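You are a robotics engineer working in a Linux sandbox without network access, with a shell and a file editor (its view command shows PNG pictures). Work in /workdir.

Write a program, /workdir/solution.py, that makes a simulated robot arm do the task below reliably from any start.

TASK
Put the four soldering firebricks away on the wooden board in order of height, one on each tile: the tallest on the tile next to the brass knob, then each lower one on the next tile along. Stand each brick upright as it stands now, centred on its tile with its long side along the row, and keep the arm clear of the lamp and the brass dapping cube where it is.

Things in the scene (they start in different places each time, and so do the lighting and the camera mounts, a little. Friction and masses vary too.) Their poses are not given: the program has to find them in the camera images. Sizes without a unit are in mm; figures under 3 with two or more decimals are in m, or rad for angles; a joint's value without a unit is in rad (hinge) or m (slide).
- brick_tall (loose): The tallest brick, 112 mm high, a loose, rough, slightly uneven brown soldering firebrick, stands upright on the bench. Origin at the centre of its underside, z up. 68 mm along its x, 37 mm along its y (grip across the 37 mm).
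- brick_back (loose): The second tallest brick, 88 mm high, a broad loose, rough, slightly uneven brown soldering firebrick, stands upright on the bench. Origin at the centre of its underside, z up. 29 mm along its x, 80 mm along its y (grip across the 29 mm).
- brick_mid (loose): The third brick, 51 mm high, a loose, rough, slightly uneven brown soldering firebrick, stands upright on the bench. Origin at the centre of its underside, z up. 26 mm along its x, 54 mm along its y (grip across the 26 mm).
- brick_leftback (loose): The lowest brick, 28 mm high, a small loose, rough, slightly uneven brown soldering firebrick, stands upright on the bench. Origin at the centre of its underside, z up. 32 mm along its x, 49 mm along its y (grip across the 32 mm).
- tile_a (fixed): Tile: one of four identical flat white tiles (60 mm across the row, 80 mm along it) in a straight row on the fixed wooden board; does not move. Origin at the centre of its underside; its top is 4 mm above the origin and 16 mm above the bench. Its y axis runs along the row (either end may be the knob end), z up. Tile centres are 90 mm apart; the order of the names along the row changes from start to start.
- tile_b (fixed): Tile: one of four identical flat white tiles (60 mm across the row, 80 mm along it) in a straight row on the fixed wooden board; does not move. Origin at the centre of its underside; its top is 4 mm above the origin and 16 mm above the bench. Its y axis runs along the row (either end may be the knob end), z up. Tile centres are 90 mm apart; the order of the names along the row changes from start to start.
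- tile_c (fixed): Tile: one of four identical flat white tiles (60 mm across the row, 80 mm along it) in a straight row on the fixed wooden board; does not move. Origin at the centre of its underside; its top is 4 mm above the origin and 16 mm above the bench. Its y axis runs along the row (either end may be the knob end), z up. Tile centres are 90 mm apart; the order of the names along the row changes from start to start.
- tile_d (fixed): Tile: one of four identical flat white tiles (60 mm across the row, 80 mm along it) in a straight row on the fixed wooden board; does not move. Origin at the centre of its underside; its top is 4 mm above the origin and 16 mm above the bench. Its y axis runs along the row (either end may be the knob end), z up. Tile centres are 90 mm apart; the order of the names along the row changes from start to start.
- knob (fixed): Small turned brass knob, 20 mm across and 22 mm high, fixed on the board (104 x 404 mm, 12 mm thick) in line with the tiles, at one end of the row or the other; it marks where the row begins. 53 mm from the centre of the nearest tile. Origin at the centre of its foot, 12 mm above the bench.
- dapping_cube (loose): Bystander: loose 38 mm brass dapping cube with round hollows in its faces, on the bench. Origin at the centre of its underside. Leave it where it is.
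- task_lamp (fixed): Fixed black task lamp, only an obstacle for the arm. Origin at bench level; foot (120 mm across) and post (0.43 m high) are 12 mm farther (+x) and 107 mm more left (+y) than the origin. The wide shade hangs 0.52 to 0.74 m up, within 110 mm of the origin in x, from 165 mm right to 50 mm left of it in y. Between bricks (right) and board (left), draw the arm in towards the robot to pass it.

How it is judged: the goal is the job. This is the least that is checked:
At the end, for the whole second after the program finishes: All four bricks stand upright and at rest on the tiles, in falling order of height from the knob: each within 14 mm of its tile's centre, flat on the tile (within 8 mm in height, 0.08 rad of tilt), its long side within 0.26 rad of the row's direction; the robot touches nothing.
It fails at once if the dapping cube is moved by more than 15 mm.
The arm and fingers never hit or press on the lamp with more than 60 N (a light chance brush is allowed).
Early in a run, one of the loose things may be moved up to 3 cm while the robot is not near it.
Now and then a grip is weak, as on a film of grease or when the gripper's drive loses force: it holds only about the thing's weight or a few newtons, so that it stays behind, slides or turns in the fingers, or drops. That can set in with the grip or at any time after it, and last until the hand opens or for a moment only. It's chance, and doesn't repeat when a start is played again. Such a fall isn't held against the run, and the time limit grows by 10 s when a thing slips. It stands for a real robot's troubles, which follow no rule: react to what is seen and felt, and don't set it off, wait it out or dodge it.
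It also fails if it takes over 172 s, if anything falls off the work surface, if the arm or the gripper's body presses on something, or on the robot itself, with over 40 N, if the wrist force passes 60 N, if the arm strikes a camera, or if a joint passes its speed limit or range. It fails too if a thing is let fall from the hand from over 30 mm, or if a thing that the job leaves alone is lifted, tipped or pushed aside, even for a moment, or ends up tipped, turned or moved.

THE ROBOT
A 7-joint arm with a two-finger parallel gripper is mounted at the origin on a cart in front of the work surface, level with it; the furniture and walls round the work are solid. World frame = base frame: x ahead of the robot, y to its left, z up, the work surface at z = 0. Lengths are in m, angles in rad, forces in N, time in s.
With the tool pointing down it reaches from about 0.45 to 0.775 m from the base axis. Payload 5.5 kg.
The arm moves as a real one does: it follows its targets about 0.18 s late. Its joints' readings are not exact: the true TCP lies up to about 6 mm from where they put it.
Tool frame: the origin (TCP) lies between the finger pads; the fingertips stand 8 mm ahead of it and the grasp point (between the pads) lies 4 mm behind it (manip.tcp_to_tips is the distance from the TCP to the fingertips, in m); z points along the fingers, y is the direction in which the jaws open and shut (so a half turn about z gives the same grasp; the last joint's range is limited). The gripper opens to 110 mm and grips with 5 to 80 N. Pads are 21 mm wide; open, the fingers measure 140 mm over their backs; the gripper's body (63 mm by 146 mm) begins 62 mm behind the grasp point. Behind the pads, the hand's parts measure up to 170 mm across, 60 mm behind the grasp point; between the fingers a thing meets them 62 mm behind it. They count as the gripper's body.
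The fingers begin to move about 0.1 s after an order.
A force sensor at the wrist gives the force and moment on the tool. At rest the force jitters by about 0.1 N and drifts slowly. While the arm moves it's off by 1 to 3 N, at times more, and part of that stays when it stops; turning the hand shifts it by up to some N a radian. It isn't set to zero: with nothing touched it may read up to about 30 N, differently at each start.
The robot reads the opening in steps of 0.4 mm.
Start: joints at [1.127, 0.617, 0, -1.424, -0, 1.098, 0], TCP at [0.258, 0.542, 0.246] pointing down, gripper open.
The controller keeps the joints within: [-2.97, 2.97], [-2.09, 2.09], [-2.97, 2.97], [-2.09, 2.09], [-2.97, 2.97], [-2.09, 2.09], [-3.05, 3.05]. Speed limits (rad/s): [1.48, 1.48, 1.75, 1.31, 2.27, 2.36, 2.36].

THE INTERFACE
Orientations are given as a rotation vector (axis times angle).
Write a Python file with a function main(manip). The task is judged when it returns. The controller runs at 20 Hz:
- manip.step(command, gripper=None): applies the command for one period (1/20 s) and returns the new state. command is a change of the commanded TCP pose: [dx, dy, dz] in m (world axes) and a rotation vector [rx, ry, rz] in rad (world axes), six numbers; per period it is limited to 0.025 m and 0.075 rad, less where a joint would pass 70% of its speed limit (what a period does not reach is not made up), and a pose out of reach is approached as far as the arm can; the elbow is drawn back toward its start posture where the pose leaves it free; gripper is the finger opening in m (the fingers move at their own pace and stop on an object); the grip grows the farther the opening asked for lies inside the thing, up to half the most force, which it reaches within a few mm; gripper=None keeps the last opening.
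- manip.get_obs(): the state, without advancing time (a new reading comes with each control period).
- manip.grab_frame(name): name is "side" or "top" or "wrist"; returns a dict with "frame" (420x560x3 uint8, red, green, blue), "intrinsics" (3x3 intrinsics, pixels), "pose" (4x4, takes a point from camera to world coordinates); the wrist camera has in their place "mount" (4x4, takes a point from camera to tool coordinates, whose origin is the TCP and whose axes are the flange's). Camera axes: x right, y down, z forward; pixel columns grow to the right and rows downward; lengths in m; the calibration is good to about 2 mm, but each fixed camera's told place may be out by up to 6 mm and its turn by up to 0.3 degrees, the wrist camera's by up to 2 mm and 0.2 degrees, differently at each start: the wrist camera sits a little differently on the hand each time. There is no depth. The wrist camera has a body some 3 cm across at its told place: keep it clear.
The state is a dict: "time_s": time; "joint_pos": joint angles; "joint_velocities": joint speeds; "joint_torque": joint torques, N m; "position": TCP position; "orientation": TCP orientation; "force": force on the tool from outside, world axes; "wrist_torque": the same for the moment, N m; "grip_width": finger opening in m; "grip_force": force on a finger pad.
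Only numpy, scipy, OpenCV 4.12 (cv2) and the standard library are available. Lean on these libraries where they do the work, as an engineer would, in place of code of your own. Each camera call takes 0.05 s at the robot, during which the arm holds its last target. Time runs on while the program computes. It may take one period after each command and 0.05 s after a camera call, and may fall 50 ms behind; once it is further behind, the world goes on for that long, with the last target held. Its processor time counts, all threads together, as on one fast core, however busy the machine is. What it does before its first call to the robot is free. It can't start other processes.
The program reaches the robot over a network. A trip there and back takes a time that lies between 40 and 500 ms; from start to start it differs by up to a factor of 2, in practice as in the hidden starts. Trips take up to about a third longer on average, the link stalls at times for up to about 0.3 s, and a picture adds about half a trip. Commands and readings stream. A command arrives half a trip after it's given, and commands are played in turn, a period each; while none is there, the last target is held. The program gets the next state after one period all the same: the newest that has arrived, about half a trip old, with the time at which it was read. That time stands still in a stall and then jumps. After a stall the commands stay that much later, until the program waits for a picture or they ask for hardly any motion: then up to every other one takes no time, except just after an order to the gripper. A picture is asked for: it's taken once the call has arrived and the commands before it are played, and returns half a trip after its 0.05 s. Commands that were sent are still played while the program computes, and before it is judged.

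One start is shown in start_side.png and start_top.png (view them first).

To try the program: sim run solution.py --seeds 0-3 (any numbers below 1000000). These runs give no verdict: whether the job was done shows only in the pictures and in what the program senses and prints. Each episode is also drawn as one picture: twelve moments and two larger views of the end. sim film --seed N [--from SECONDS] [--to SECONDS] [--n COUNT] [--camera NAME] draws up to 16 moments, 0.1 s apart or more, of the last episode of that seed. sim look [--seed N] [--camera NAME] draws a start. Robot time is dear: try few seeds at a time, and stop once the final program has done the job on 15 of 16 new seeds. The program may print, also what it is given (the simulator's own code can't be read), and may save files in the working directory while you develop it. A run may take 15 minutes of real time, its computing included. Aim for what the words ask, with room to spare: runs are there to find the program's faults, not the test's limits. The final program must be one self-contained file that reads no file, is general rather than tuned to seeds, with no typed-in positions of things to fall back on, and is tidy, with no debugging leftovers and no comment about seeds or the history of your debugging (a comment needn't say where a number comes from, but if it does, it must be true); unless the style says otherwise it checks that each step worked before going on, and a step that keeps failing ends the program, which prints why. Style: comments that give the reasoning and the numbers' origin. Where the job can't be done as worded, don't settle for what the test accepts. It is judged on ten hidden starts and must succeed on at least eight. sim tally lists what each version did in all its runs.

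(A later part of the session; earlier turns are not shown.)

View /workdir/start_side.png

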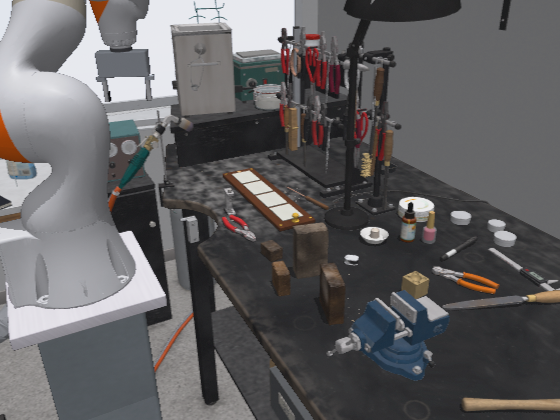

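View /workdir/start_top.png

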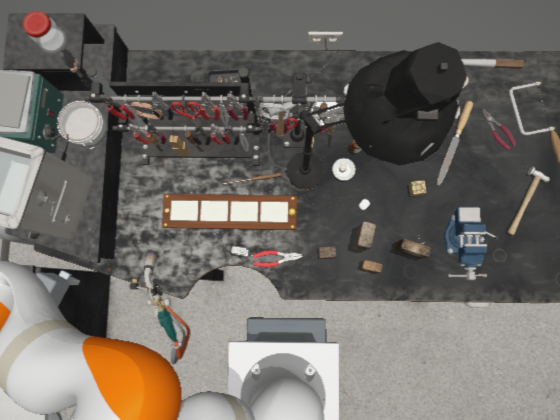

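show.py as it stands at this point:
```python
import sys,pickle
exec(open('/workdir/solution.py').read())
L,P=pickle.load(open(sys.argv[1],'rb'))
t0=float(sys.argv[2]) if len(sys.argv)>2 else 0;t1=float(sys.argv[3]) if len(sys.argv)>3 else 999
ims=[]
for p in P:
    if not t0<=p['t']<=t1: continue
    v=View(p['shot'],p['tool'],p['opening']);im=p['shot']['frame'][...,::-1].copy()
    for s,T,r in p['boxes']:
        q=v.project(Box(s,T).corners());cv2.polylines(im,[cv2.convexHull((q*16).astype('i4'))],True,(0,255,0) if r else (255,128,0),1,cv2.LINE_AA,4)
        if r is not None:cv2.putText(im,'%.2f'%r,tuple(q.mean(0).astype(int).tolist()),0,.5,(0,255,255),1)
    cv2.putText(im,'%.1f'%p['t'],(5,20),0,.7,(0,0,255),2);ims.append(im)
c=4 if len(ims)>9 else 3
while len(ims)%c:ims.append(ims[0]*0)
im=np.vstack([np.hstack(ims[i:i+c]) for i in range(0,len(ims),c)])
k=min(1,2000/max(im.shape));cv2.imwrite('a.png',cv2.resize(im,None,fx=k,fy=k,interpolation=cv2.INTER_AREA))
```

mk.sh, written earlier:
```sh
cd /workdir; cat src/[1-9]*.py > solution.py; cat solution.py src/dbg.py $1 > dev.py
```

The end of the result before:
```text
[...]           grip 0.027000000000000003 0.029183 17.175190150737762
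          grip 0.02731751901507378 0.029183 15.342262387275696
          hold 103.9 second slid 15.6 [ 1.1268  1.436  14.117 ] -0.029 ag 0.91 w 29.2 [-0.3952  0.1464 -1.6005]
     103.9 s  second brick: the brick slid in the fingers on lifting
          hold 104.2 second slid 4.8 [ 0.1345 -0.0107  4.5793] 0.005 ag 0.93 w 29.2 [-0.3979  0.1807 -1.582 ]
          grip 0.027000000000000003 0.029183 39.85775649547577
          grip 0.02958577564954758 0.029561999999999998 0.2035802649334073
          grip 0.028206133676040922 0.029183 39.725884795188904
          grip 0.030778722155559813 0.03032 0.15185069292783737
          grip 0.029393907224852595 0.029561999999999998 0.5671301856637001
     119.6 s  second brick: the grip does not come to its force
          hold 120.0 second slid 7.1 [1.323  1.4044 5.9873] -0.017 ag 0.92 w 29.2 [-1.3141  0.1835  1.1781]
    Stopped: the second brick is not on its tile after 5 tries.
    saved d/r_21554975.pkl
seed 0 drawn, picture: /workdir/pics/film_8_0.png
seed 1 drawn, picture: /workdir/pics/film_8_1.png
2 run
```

```bash
cd /workdir; python3 show.py d/r_21554975.pkl 30 53; cp a.png b.png;python3 show.py d/r_21554975.pkl 88 106; python3 -c "
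import pickle,numpy as np
np.set_printoptions(precision=4,suppress=True)
L,P=pickle.load(open('d/r_21554975.pkl','rb'))
for o in L:
  if 39<o['time_s']<41 or 100.8<o['time_s']<105: print('%.2f'%o['time_s'],o['position'],o['force'].round(1),round(o['grip_force'],1),o['grip_width'],round(o['g'],4))
"
```

View /workdir/b.png

View /workdir/a.png

```text
39.21 [0.5095 0.3278 0.083 ] [ 1.1 -4.9 -4.2] 14.8 0.036384 0.0362
39.26 [0.5096 0.3278 0.083 ] [ 1.1 -4.8 -4.1] 14.8 0.036384 0.0362
39.31 [0.5095 0.3278 0.083 ] [ 1.1 -4.9 -4.1] 14.8 0.036384 0.0362
39.36 [0.5096 0.3278 0.083 ] [ 1.1 -4.9 -4.2] 14.8 0.036384 0.0362
39.42 [0.5096 0.3278 0.083 ] [ 1.  -4.9 -4.1] 14.8 0.036384 0.0362
39.46 [0.5096 0.3278 0.0829] [ 1.  -4.7 -4.1] 14.8 0.036384 0.0362
39.50 [0.5096 0.3278 0.0828] [ 0.9 -4.9 -4.1] 14.8 0.036384 0.0362
39.57 [0.5096 0.3278 0.0826] [ 1.  -4.9 -4.1] 14.8 0.036384 0.0362
39.60 [0.5096 0.3278 0.0825] [ 1.1 -5.  -4.2] 14.8 0.036384 0.0362
39.66 [0.5096 0.3278 0.0823] [ 1.1 -4.9 -4.2] 14.8 0.036384 0.0362
39.69 [0.5095 0.3278 0.0822] [ 1.1 -5.  -4.1] 14.8 0.036384 0.0362
39.77 [0.5095 0.3278 0.0819] [ 1.1 -4.7 -4.1] 14.8 0.036384 0.0362
39.81 [0.5096 0.3278 0.0817] [ 1.1 -4.7 -4.2] 14.8 0.036384 0.0362
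39.85 [0.5095 0.3278 0.0815] [ 0.7 -4.9 -4.4] 14.8 0.036384 0.0362
39.85 [0.5095 0.3278 0.0815] [ 0.7 -4.9 -4.4] 14.8 0.036384 0.0362
39.97 [0.5095 0.3278 0.0811] [ 0.8 -5.  -4.4] 14.8 0.036384 0.0362
40.02 [0.5095 0.3278 0.0809] [ 0.8 -5.  -4.7] 14.8 0.036384 0.0362
40.07 [0.5095 0.3278 0.0807] [ 0.8 -5.2 -4.5] 14.8 0.036384 0.0362
40.12 [0.5096 0.3278 0.0805] [ 0.5 -4.8 -4.4] 14.8 0.036384 0.0362
40.16 [0.5096 0.3278 0.0803] [ 0.8 -4.7 -4.2] 14.8 0.036384 0.0362
40.21 [0.5096 0.3278 0.0801] [ 0.6 -4.7 -4.2] 14.8 0.036384 0.0362
40.27 [0.5096 0.3278 0.0799] [-0.3 -6.7  2.5] 14.9 0.036384 0.0362
40.32 [0.5096 0.3278 0.0799] [-1.6 -8.   7.5] 14.9 0.036384 0.0362
40.36 [0.5096 0.3278 0.0798] [-2.6 -9.2 11.6] 14.9 0.036384 0.0584
40.39 [0.5096 0.3277 0.0798] [ -3.  -10.1  13.8] 14.9 0.036384 0.0584
40.45 [0.5097 0.3276 0.0796] [ -3.4 -12.3  17.1] 14.9 0.036384 0.0584
40.50 [0.5097 0.3275 0.0795] [ -3.1 -13.7  19.8] 15.0 0.036384 0.0584
40.56 [0.5098 0.3274 0.0793] [ -3.2 -15.7  22.6] 15.0 0.036384 0.0584
40.61 [0.5098 0.3273 0.0792] [ -3.7 -17.   23.5] 15.0 0.036384 0.0584
40.67 [0.5098 0.3272 0.0792] [ -3.1 -14.8  17.8] 14.9 0.036384 0.0584
40.71 [0.5098 0.3274 0.0793] [ 0.1 -8.9  1.8] 14.8 0.036384 0.0584
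40.76 [0.5097 0.3277 0.0794] [ 1.1 -4.4 -2.3] 0.0 0.041311 0.0584
40.81 [0.5096 0.3279 0.0796] [ 0.8 -4.7 -2.3] 0.0 0.051923 0.0584
40.85 [0.5096 0.3279 0.0797] [ 0.8 -4.8 -2.3] 0.0 0.055713 0.0584
40.91 [0.5096 0.3279 0.0798] [ 1.1 -4.7 -2. ] 0.0 0.057608 0.0584
40.97 [0.5096 0.3279 0.0799] [ 1.2 -4.8 -2.1] 0.0 0.057987 0.0584
100.83 [ 0.4427 -0.3704  0.072 ] [ 0.5 -4.6 -2.9] 0.0 0.059123999999999996 0.059
100.89 [ 0.4427 -0.3704  0.067 ] [-0.5 -4.3 -3. ] 0.0 0.059123999999999996 0.059
100.93 [ 0.4427 -0.3704  0.0642] [ 0.9 -4.7 -2.5] 0.0 0.059123999999999996 0.059
100.97 [ 0.4426 -0.3704  0.0617] [ 0.6 -4.6 -2.3] 0.0 0.059123999999999996 0.059
101.04 [ 0.4426 -0.3704  0.0584] [ 0.5 -5.3 -2.9] 0.0 0.059123999999999996 0.059
101.08 [ 0.4426 -0.3704  0.0568] [ 0.4 -5.  -1.8] 0.0 0.059123999999999996 0.059
101.12 [ 0.4426 -0.3704  0.0555] [-0.  -4.8 -2. ] 0.0 0.059123999999999996 0.059
101.18 [ 0.4426 -0.3704  0.0544] [ 0.  -4.8 -1.9] 0.0 0.059123999999999996 0.059
101.23 [ 0.4426 -0.3704  0.0538] [ 0.6 -4.5 -2.1] 0.0 0.059123999999999996 0.059
101.28 [ 0.4426 -0.3704  0.0534] [ 0.6 -4.8 -2.3] 0.0 0.059123999999999996 0.059
101.33 [ 0.4426 -0.3704  0.0532] [ 0.5 -5.2 -2.2] 0.0 0.059123999999999996 0.059
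101.39 [ 0.4426 -0.3704  0.0531] [ 0.5 -5.1 -2.3] 0.0 0.059123999999999996 0.059
101.42 [ 0.4426 -0.3704  0.053 ] [ 0.4 -4.9 -2.5] 0.0 0.059123999999999996 0.059
101.48 [ 0.4426 -0.3704  0.053 ] [ 0.7 -5.1 -2.3] 0.0 0.059123999999999996 0.059
101.54 [ 0.4426 -0.3704  0.0529] [ 0.7 -5.2 -2.3] 0.0 0.059123999999999996 0.027
101.58 [ 0.4427 -0.3704  0.0529] [ 0.6 -5.2 -2.4] 0.0 0.059123999999999996 0.027
101.63 [ 0.4427 -0.3704  0.0529] [ 0.7 -5.  -2.3] 0.0 0.059123999999999996 0.027
101.68 [ 0.4427 -0.3704  0.0529] [ 0.6 -5.  -2.5] 0.0 0.059123999999999996 0.027
101.73 [ 0.4427 -0.3704  0.0529] [ 0.6 -5.  -2.4] 0.0 0.057229 0.027
101.78 [ 0.4426 -0.3704  0.0529] [ 0.6 -5.1 -2.3] 0.0 0.044722 0.027
101.84 [ 0.4427 -0.3704  0.0529] [ 0.7 -5.5 -1.5] 1.3 0.032215 0.027
101.88 [ 0.4426 -0.3704  0.0529] [-0.6 -4.9 -1.7] 0.5 0.029561999999999998 0.027
101.93 [ 0.4426 -0.3704  0.0529] [ 0.2 -5.2 -3. ] 39.9 0.029183 0.027
101.98 [ 0.4426 -0.3704  0.0529] [ 0.2 -5.  -3.1] 39.9 0.029183 0.027
102.03 [ 0.4426 -0.3704  0.0529] [ 0.2 -5.  -3.1] 39.9 0.029183 0.027
102.08 [ 0.4426 -0.3704  0.0529] [ 1.2 -5.1 -5.2] 40.0 0.029183 0.027
102.13 [ 0.4426 -0.3704  0.0529] [ 0.3 -5.1 -3.4] 17.2 0.029183 0.027
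102.18 [ 0.4426 -0.3704  0.0529] [ 0.3 -5.1 -3.3] 15.5 0.029183 0.0273
102.22 [ 0.4426 -0.3704  0.0529] [ 0.3 -5.  -3.3] 15.4 0.029183 0.0273
102.28 [ 0.4426 -0.3704  0.0529] [ 0.3 -5.1 -3.4] 15.3 0.029183 0.0273
102.31 [ 0.4426 -0.3704  0.0529] [ 0.4 -5.1 -3.3] 15.3 0.029183 0.0273
102.38 [ 0.4426 -0.3704  0.0529] [ 0.3 -5.1 -3.3] 15.3 0.029183 0.0273
102.44 [ 0.4426 -0.3704  0.0529] [ 0.3 -5.1 -3.4] 15.3 0.029183 0.0273
102.46 [ 0.4426 -0.3704  0.0529] [ 0.2 -5.1 -3.3] 15.3 0.029183 0.0273
102.53 [ 0.4426 -0.3704  0.0529] [ 0.3 -5.  -3.3] 15.3 0.029183 0.0273
102.58 [ 0.4426 -0.3704  0.0529] [ 0.3 -5.1 -3.3] 15.3 0.029183 0.0273
102.62 [ 0.4426 -0.3704  0.0529] [ 0.2 -5.1 -3.3] 15.3 0.029183 0.0273
102.69 [ 0.4426 -0.3704  0.0529] [ 0.3 -5.1 -3.3] 15.3 0.029183 0.0273
102.72 [ 0.4426 -0.3704  0.0529] [ 0.2 -5.1 -3.2] 15.3 0.029183 0.0273
102.77 [ 0.4426 -0.3704  0.0529] [ 0.3 -5.1 -3.2] 15.3 0.029183 0.0273
102.83 [ 0.4426 -0.3704  0.0529] [ 0.3 -5.1 -3.2] 15.3 0.029183 0.0273
102.89 [ 0.4426 -0.3704  0.0529] [ 0.2 -5.1 -3.3] 15.3 0.029183 0.0273
102.94 [ 0.4426 -0.3704  0.0529] [ 0.2 -5.1 -3.2] 15.3 0.029183 0.0273
102.98 [ 0.4426 -0.3704  0.0529] [ 0.3 -5.1 -3.3] 15.3 0.029183 0.0273
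103.01 [ 0.4426 -0.3704  0.0529] [ 0.2 -5.1 -3.4] 15.3 0.029183 0.0273
103.09 [ 0.4426 -0.3704  0.0532] [ 0.2 -4.7 -3.7] 15.3 0.029183 0.0273
103.12 [ 0.4426 -0.3704  0.0536] [ 0.3 -4.9 -4.1] 15.3 0.029183 0.0273
103.18 [ 0.4426 -0.3703  0.0548] [-0.1 -4.8 -4. ] 15.3 0.029183 0.0273
103.23 [ 0.4426 -0.3703  0.0563] [ 0.2 -4.9 -3.9] 15.3 0.029183 0.0273
103.28 [ 0.4426 -0.3704  0.0579] [-0.1 -5.1 -3.4] 15.3 0.029183 0.0273
103.34 [ 0.4426 -0.3704  0.06  ] [-0.  -4.9 -3.5] 15.3 0.029183 0.0273
103.38 [ 0.4426 -0.3704  0.0616] [ 0.1 -5.  -3.1] 15.3 0.029183 0.0273
103.42 [ 0.4426 -0.3704  0.0627] [-0.1 -4.5 -3.5] 15.3 0.029183 0.0273
103.49 [ 0.4426 -0.3704  0.0648] [ 0.2 -4.2 -3.6] 15.3 0.029183 0.0273
103.53 [ 0.4426 -0.3704  0.0655] [ 0.3 -4.6 -3.2] 15.3 0.029183 0.0273
103.58 [ 0.4426 -0.3704  0.066 ] [ 0.3 -5.  -3.5] 15.3 0.029183 0.0273
103.62 [ 0.4426 -0.3704  0.0663] [ 0.1 -5.1 -3.6] 15.3 0.029183 0.0273
103.90 [ 0.4426 -0.3704  0.0668] [ 0.1 -4.9 -3.9] 15.3 0.029183 0.0273
104.17 [ 0.4426 -0.3704  0.0669] [ 0.1 -4.9 -3.9] 15.3 0.029183 0.0273
104.22 [ 0.4426 -0.3704  0.0669] [ 0.2 -5.1 -3.9] 15.3 0.029183 0.0512
104.29 [ 0.4426 -0.3704  0.0669] [ 0.1 -5.2 -3.9] 15.3 0.029183 0.0512
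104.33 [ 0.4426 -0.3704  0.0669] [ 0.1 -5.3 -3.8] 15.3 0.029183 0.0512
104.38 [ 0.4426 -0.3704  0.0669] [ 0.2 -5.1 -3.8] 15.3 0.029183 0.0512
104.44 [ 0.4427 -0.3704  0.0669] [ 0.5 -4.8 -2.4] 0.0 0.040553 0.0512
104.49 [ 0.4427 -0.3704  0.0669] [ 0.3 -4.8 -2.5] 0.0 0.047375 0.0512
104.54 [ 0.4427 -0.3704  0.0669] [ 0.4 -4.8 -2.5] 0.0 0.050028 0.0512
104.58 [ 0.4427 -0.3704  0.0669] [ 0.4 -4.8 -2.5] 0.0 0.050786 0.0512
104.63 [ 0.4427 -0.3704  0.0669] [ 0.4 -4.9 -2.5] 0.0 0.051165 0.0512
104.69 [ 0.4427 -0.3704  0.0669] [ 0.3 -4.8 -2.5] 0.0 0.051165 0.0512
104.72 [ 0.4427 -0.3704  0.0669] [ 0.4 -4.9 -2.5] 0.0 0.051165 0.0512
104.78 [ 0.4427 -0.3704  0.0669] [ 0.4 -4.9 -2.6] 0.0 0.051165 0.0512
104.83 [ 0.4426 -0.3704  0.067 ] [ 0.3 -4.7 -2.8] 0.0 0.051165 0.0512
104.89 [ 0.4426 -0.3704  0.0675] [-0.3 -5.  -3.5] 0.0 0.051165 0.0512
104.93 [ 0.4426 -0.3704  0.0684] [ 0.1 -4.8 -3.5] 0.0 0.051165 0.0512
104.99 [ 0.4426 -0.3704  0.0703] [-0.3 -4.8 -3. ] 0.0 0.051165 0.0512
```

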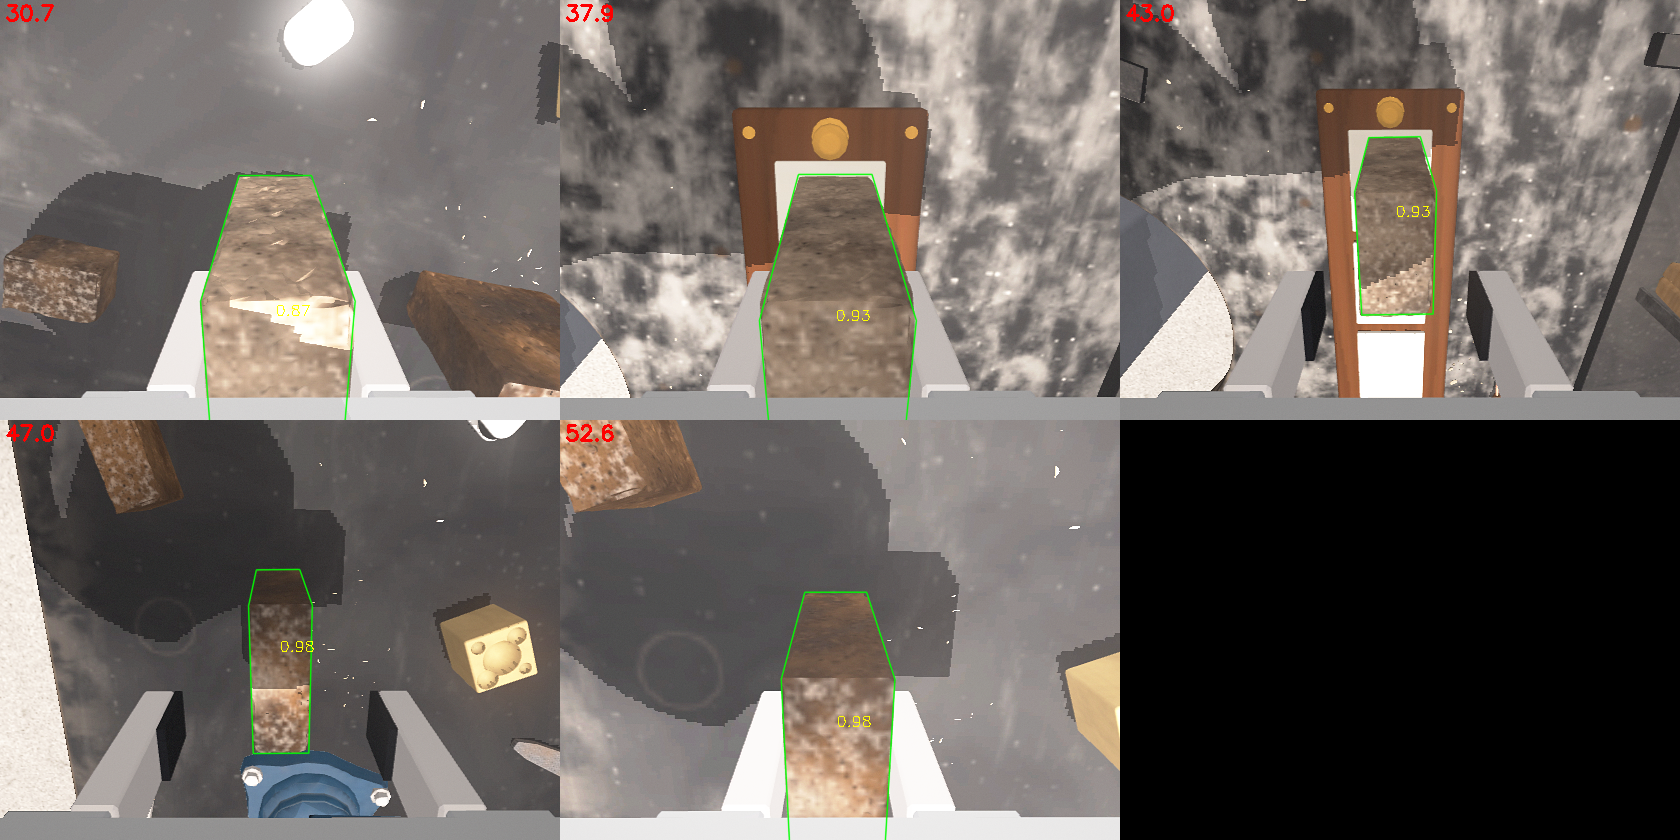

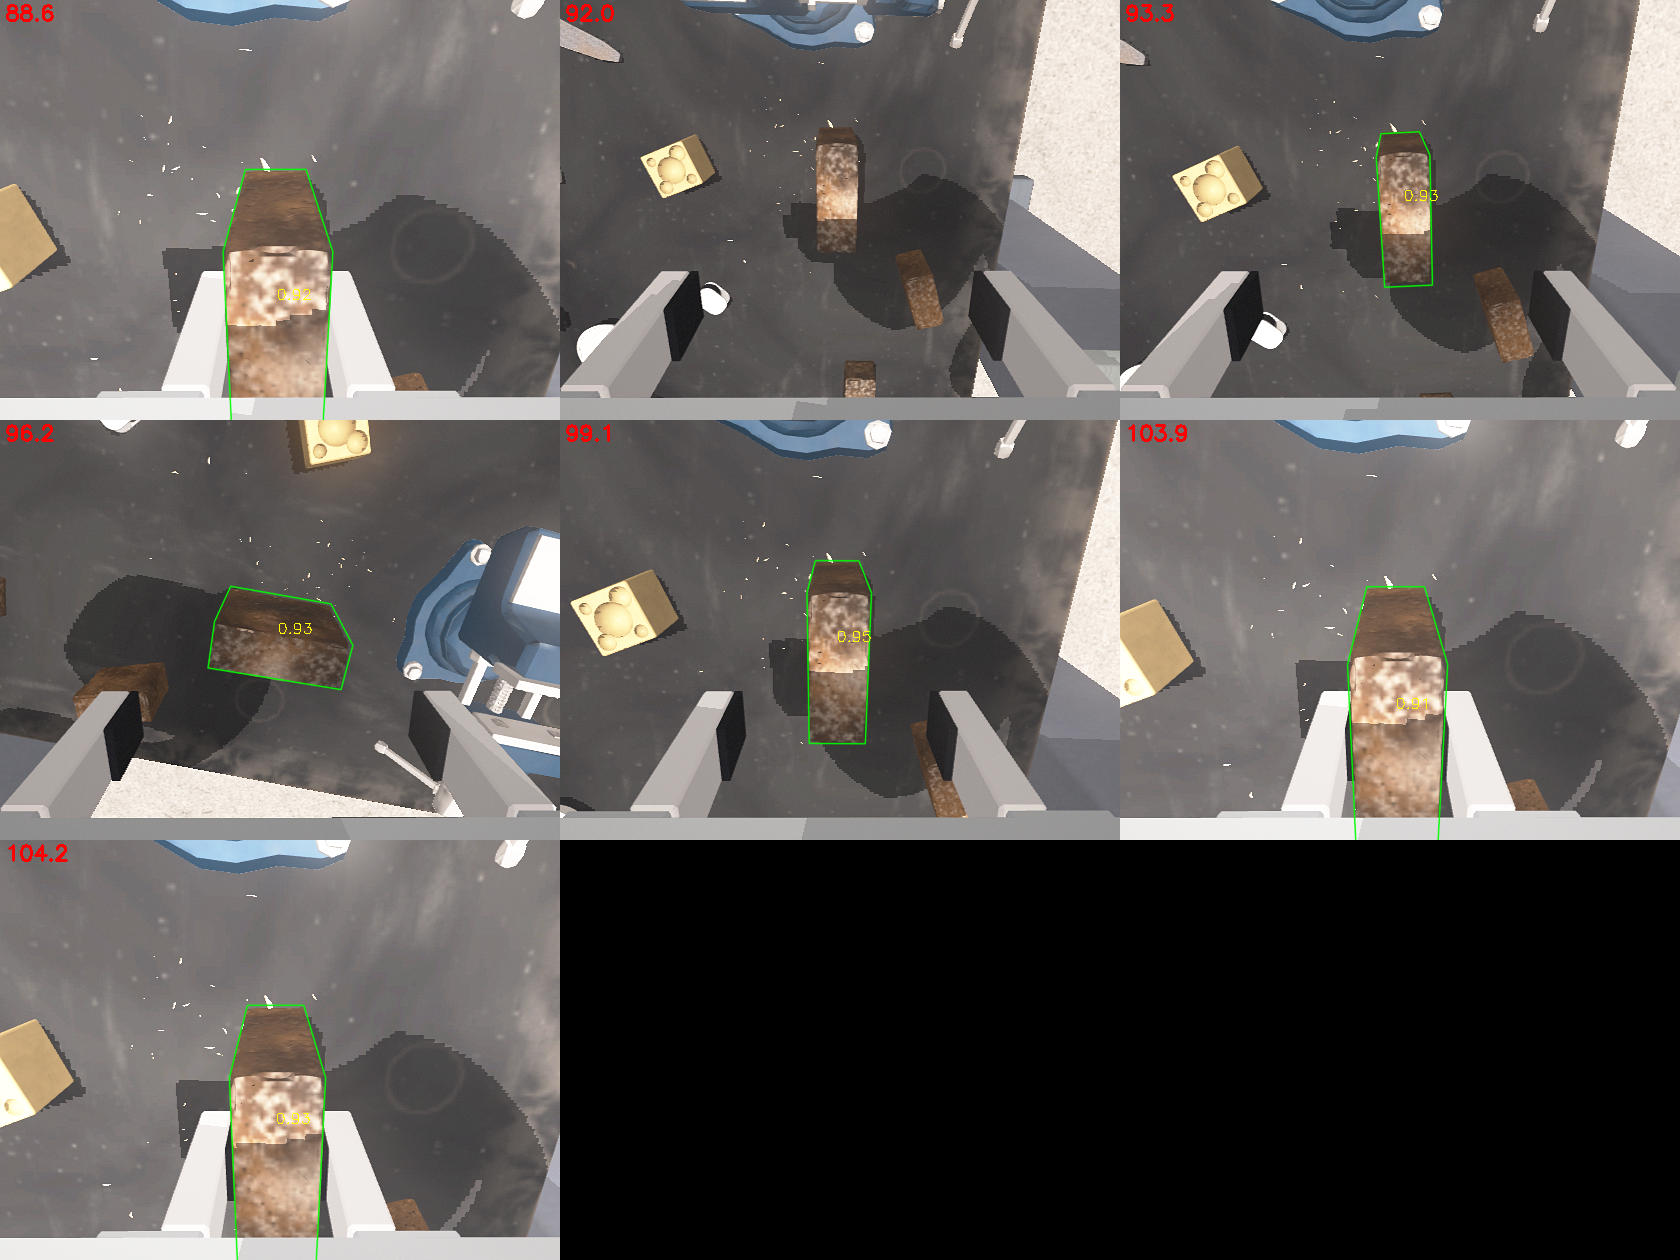

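```bash
cd /workdir; cat >> src/2_see.py <<'E'
def texture(grey):
    """Fine detail alone, scaled by the local contrast so that shadows and exposure drop out."""
    image = np.log(grey + 4)
    detail = image - cv2.GaussianBlur(image, (0, 0), 4)
    return detail / np.sqrt(cv2.GaussianBlur(detail ** 2, (0, 0), 5) + 2e-4)


class SlipWatch:
    """A firmly held brick stands still in the wrist camera's picture, speckle for speckle."""
    PATCH, SEARCH = 12, 8       # half widths, in pixels

    def __init__(self, view, brick):
        self.reference = texture(view.grey)
        inside = view.mask([brick], -0.002) & ~view.hand_mask(fingers=False)
        inside = ndimage.minimum_filter(inside, 2 * self.PATCH + 1, mode="constant")
        edge = self.PATCH + self.SEARCH
        self.spots = [(row, column) for row in range(edge, inside.shape[0] - edge, 10)
                      for column in range(edge, inside.shape[1] - edge, 10) if inside[row, column]]

    def unmoved(self, view):
        """Share of the patches found again within 2 pixels, which is about 1 mm."""
        now, count = texture(view.grey), 0
        for row, column in self.spots:
            near, far = self.PATCH, self.PATCH + self.SEARCH
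            scores = cv2.matchTemplate(now[row - far:row + far + 1, column - far:column + far + 1],
                                       self.reference[row - near:row + near + 1, column - near:column + near + 1],
                                       cv2.TM_CCOEFF_NORMED)
            _, best, _, at = cv2.minMaxLoc(scores)
            count += best > 0.5 and np.abs(np.subtract(at, self.SEARCH)).max() <= 2
        return count / max(len(self.spots), 1)


E
sh mk.sh; cat > t4.py <<'E'
exec(open('solution.py').read())
import pickle,time
def ld(f):
    L,P=pickle.load(open(f,'rb'));return {round(p['t'],1):(View(p['shot'],p['tool'],p['opening']),p) for p in P}
A=ld('d/r_21554975.pkl');B=ld('d/r_21537852.pkl')
for D,a,b in ((A,30.7,37.9),(A,103.9,104.2),(A,88.6,103.9),(B,24.7,33.0)):
    v,p=D[a];w=SlipWatch(v,Box(*p['boxes'][0][:2]));t=time.process_time();print(a,b,len(w.spots),w.unmoved(D[b][0]),time.process_time()-t)
b=Board(Box.standing(BOARD,(.5188,.1917),1.65-np.pi,.002).pose)
ims=[]
for t in (37.9,43.0):
    view,p=A[t];bricks=[Box(*p['boxes'][0][:2])]
    cue = np.clip((0.33 - view.warm) / 0.15, -1, 1)
    cue[view.hand_mask() | view.mask(bricks, 0.004) | ~view.mask([b.slab], .01)] = 0
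    cue[(cue > 0) & (view.grey < 0.3 * np.percentile(view.grey, 99))] = 0 
    im=cv2.cvtColor(((cue+1)*127).astype('u1'),cv2.COLOR_GRAY2BGR)
    for x in b.tiles:cv2.polylines(im,[cv2.convexHull(view.project(x.corners()).astype('i4'))],True,(0,255,0))
    ims.append(im)
    ims.append(cv2.cvtColor(((view.brick_cue(b,[]).cue+1)*127).astype('u1'),cv2.COLOR_GRAY2BGR))
cv2.imwrite('a.png',np.vstack([np.hstack(ims[:2]),np.hstack(ims[2:])]))
E
python3 t4.py
```

View /workdir/a.png

```text
30.7 37.9 92 0.967391304347826 0.03614971599999972
103.9 104.2 67 1.0 0.024152962000000056
88.6 103.9 73 0.0 0.024802113999999875
24.7 33.0 35 1.0 0.01468002600000018
```

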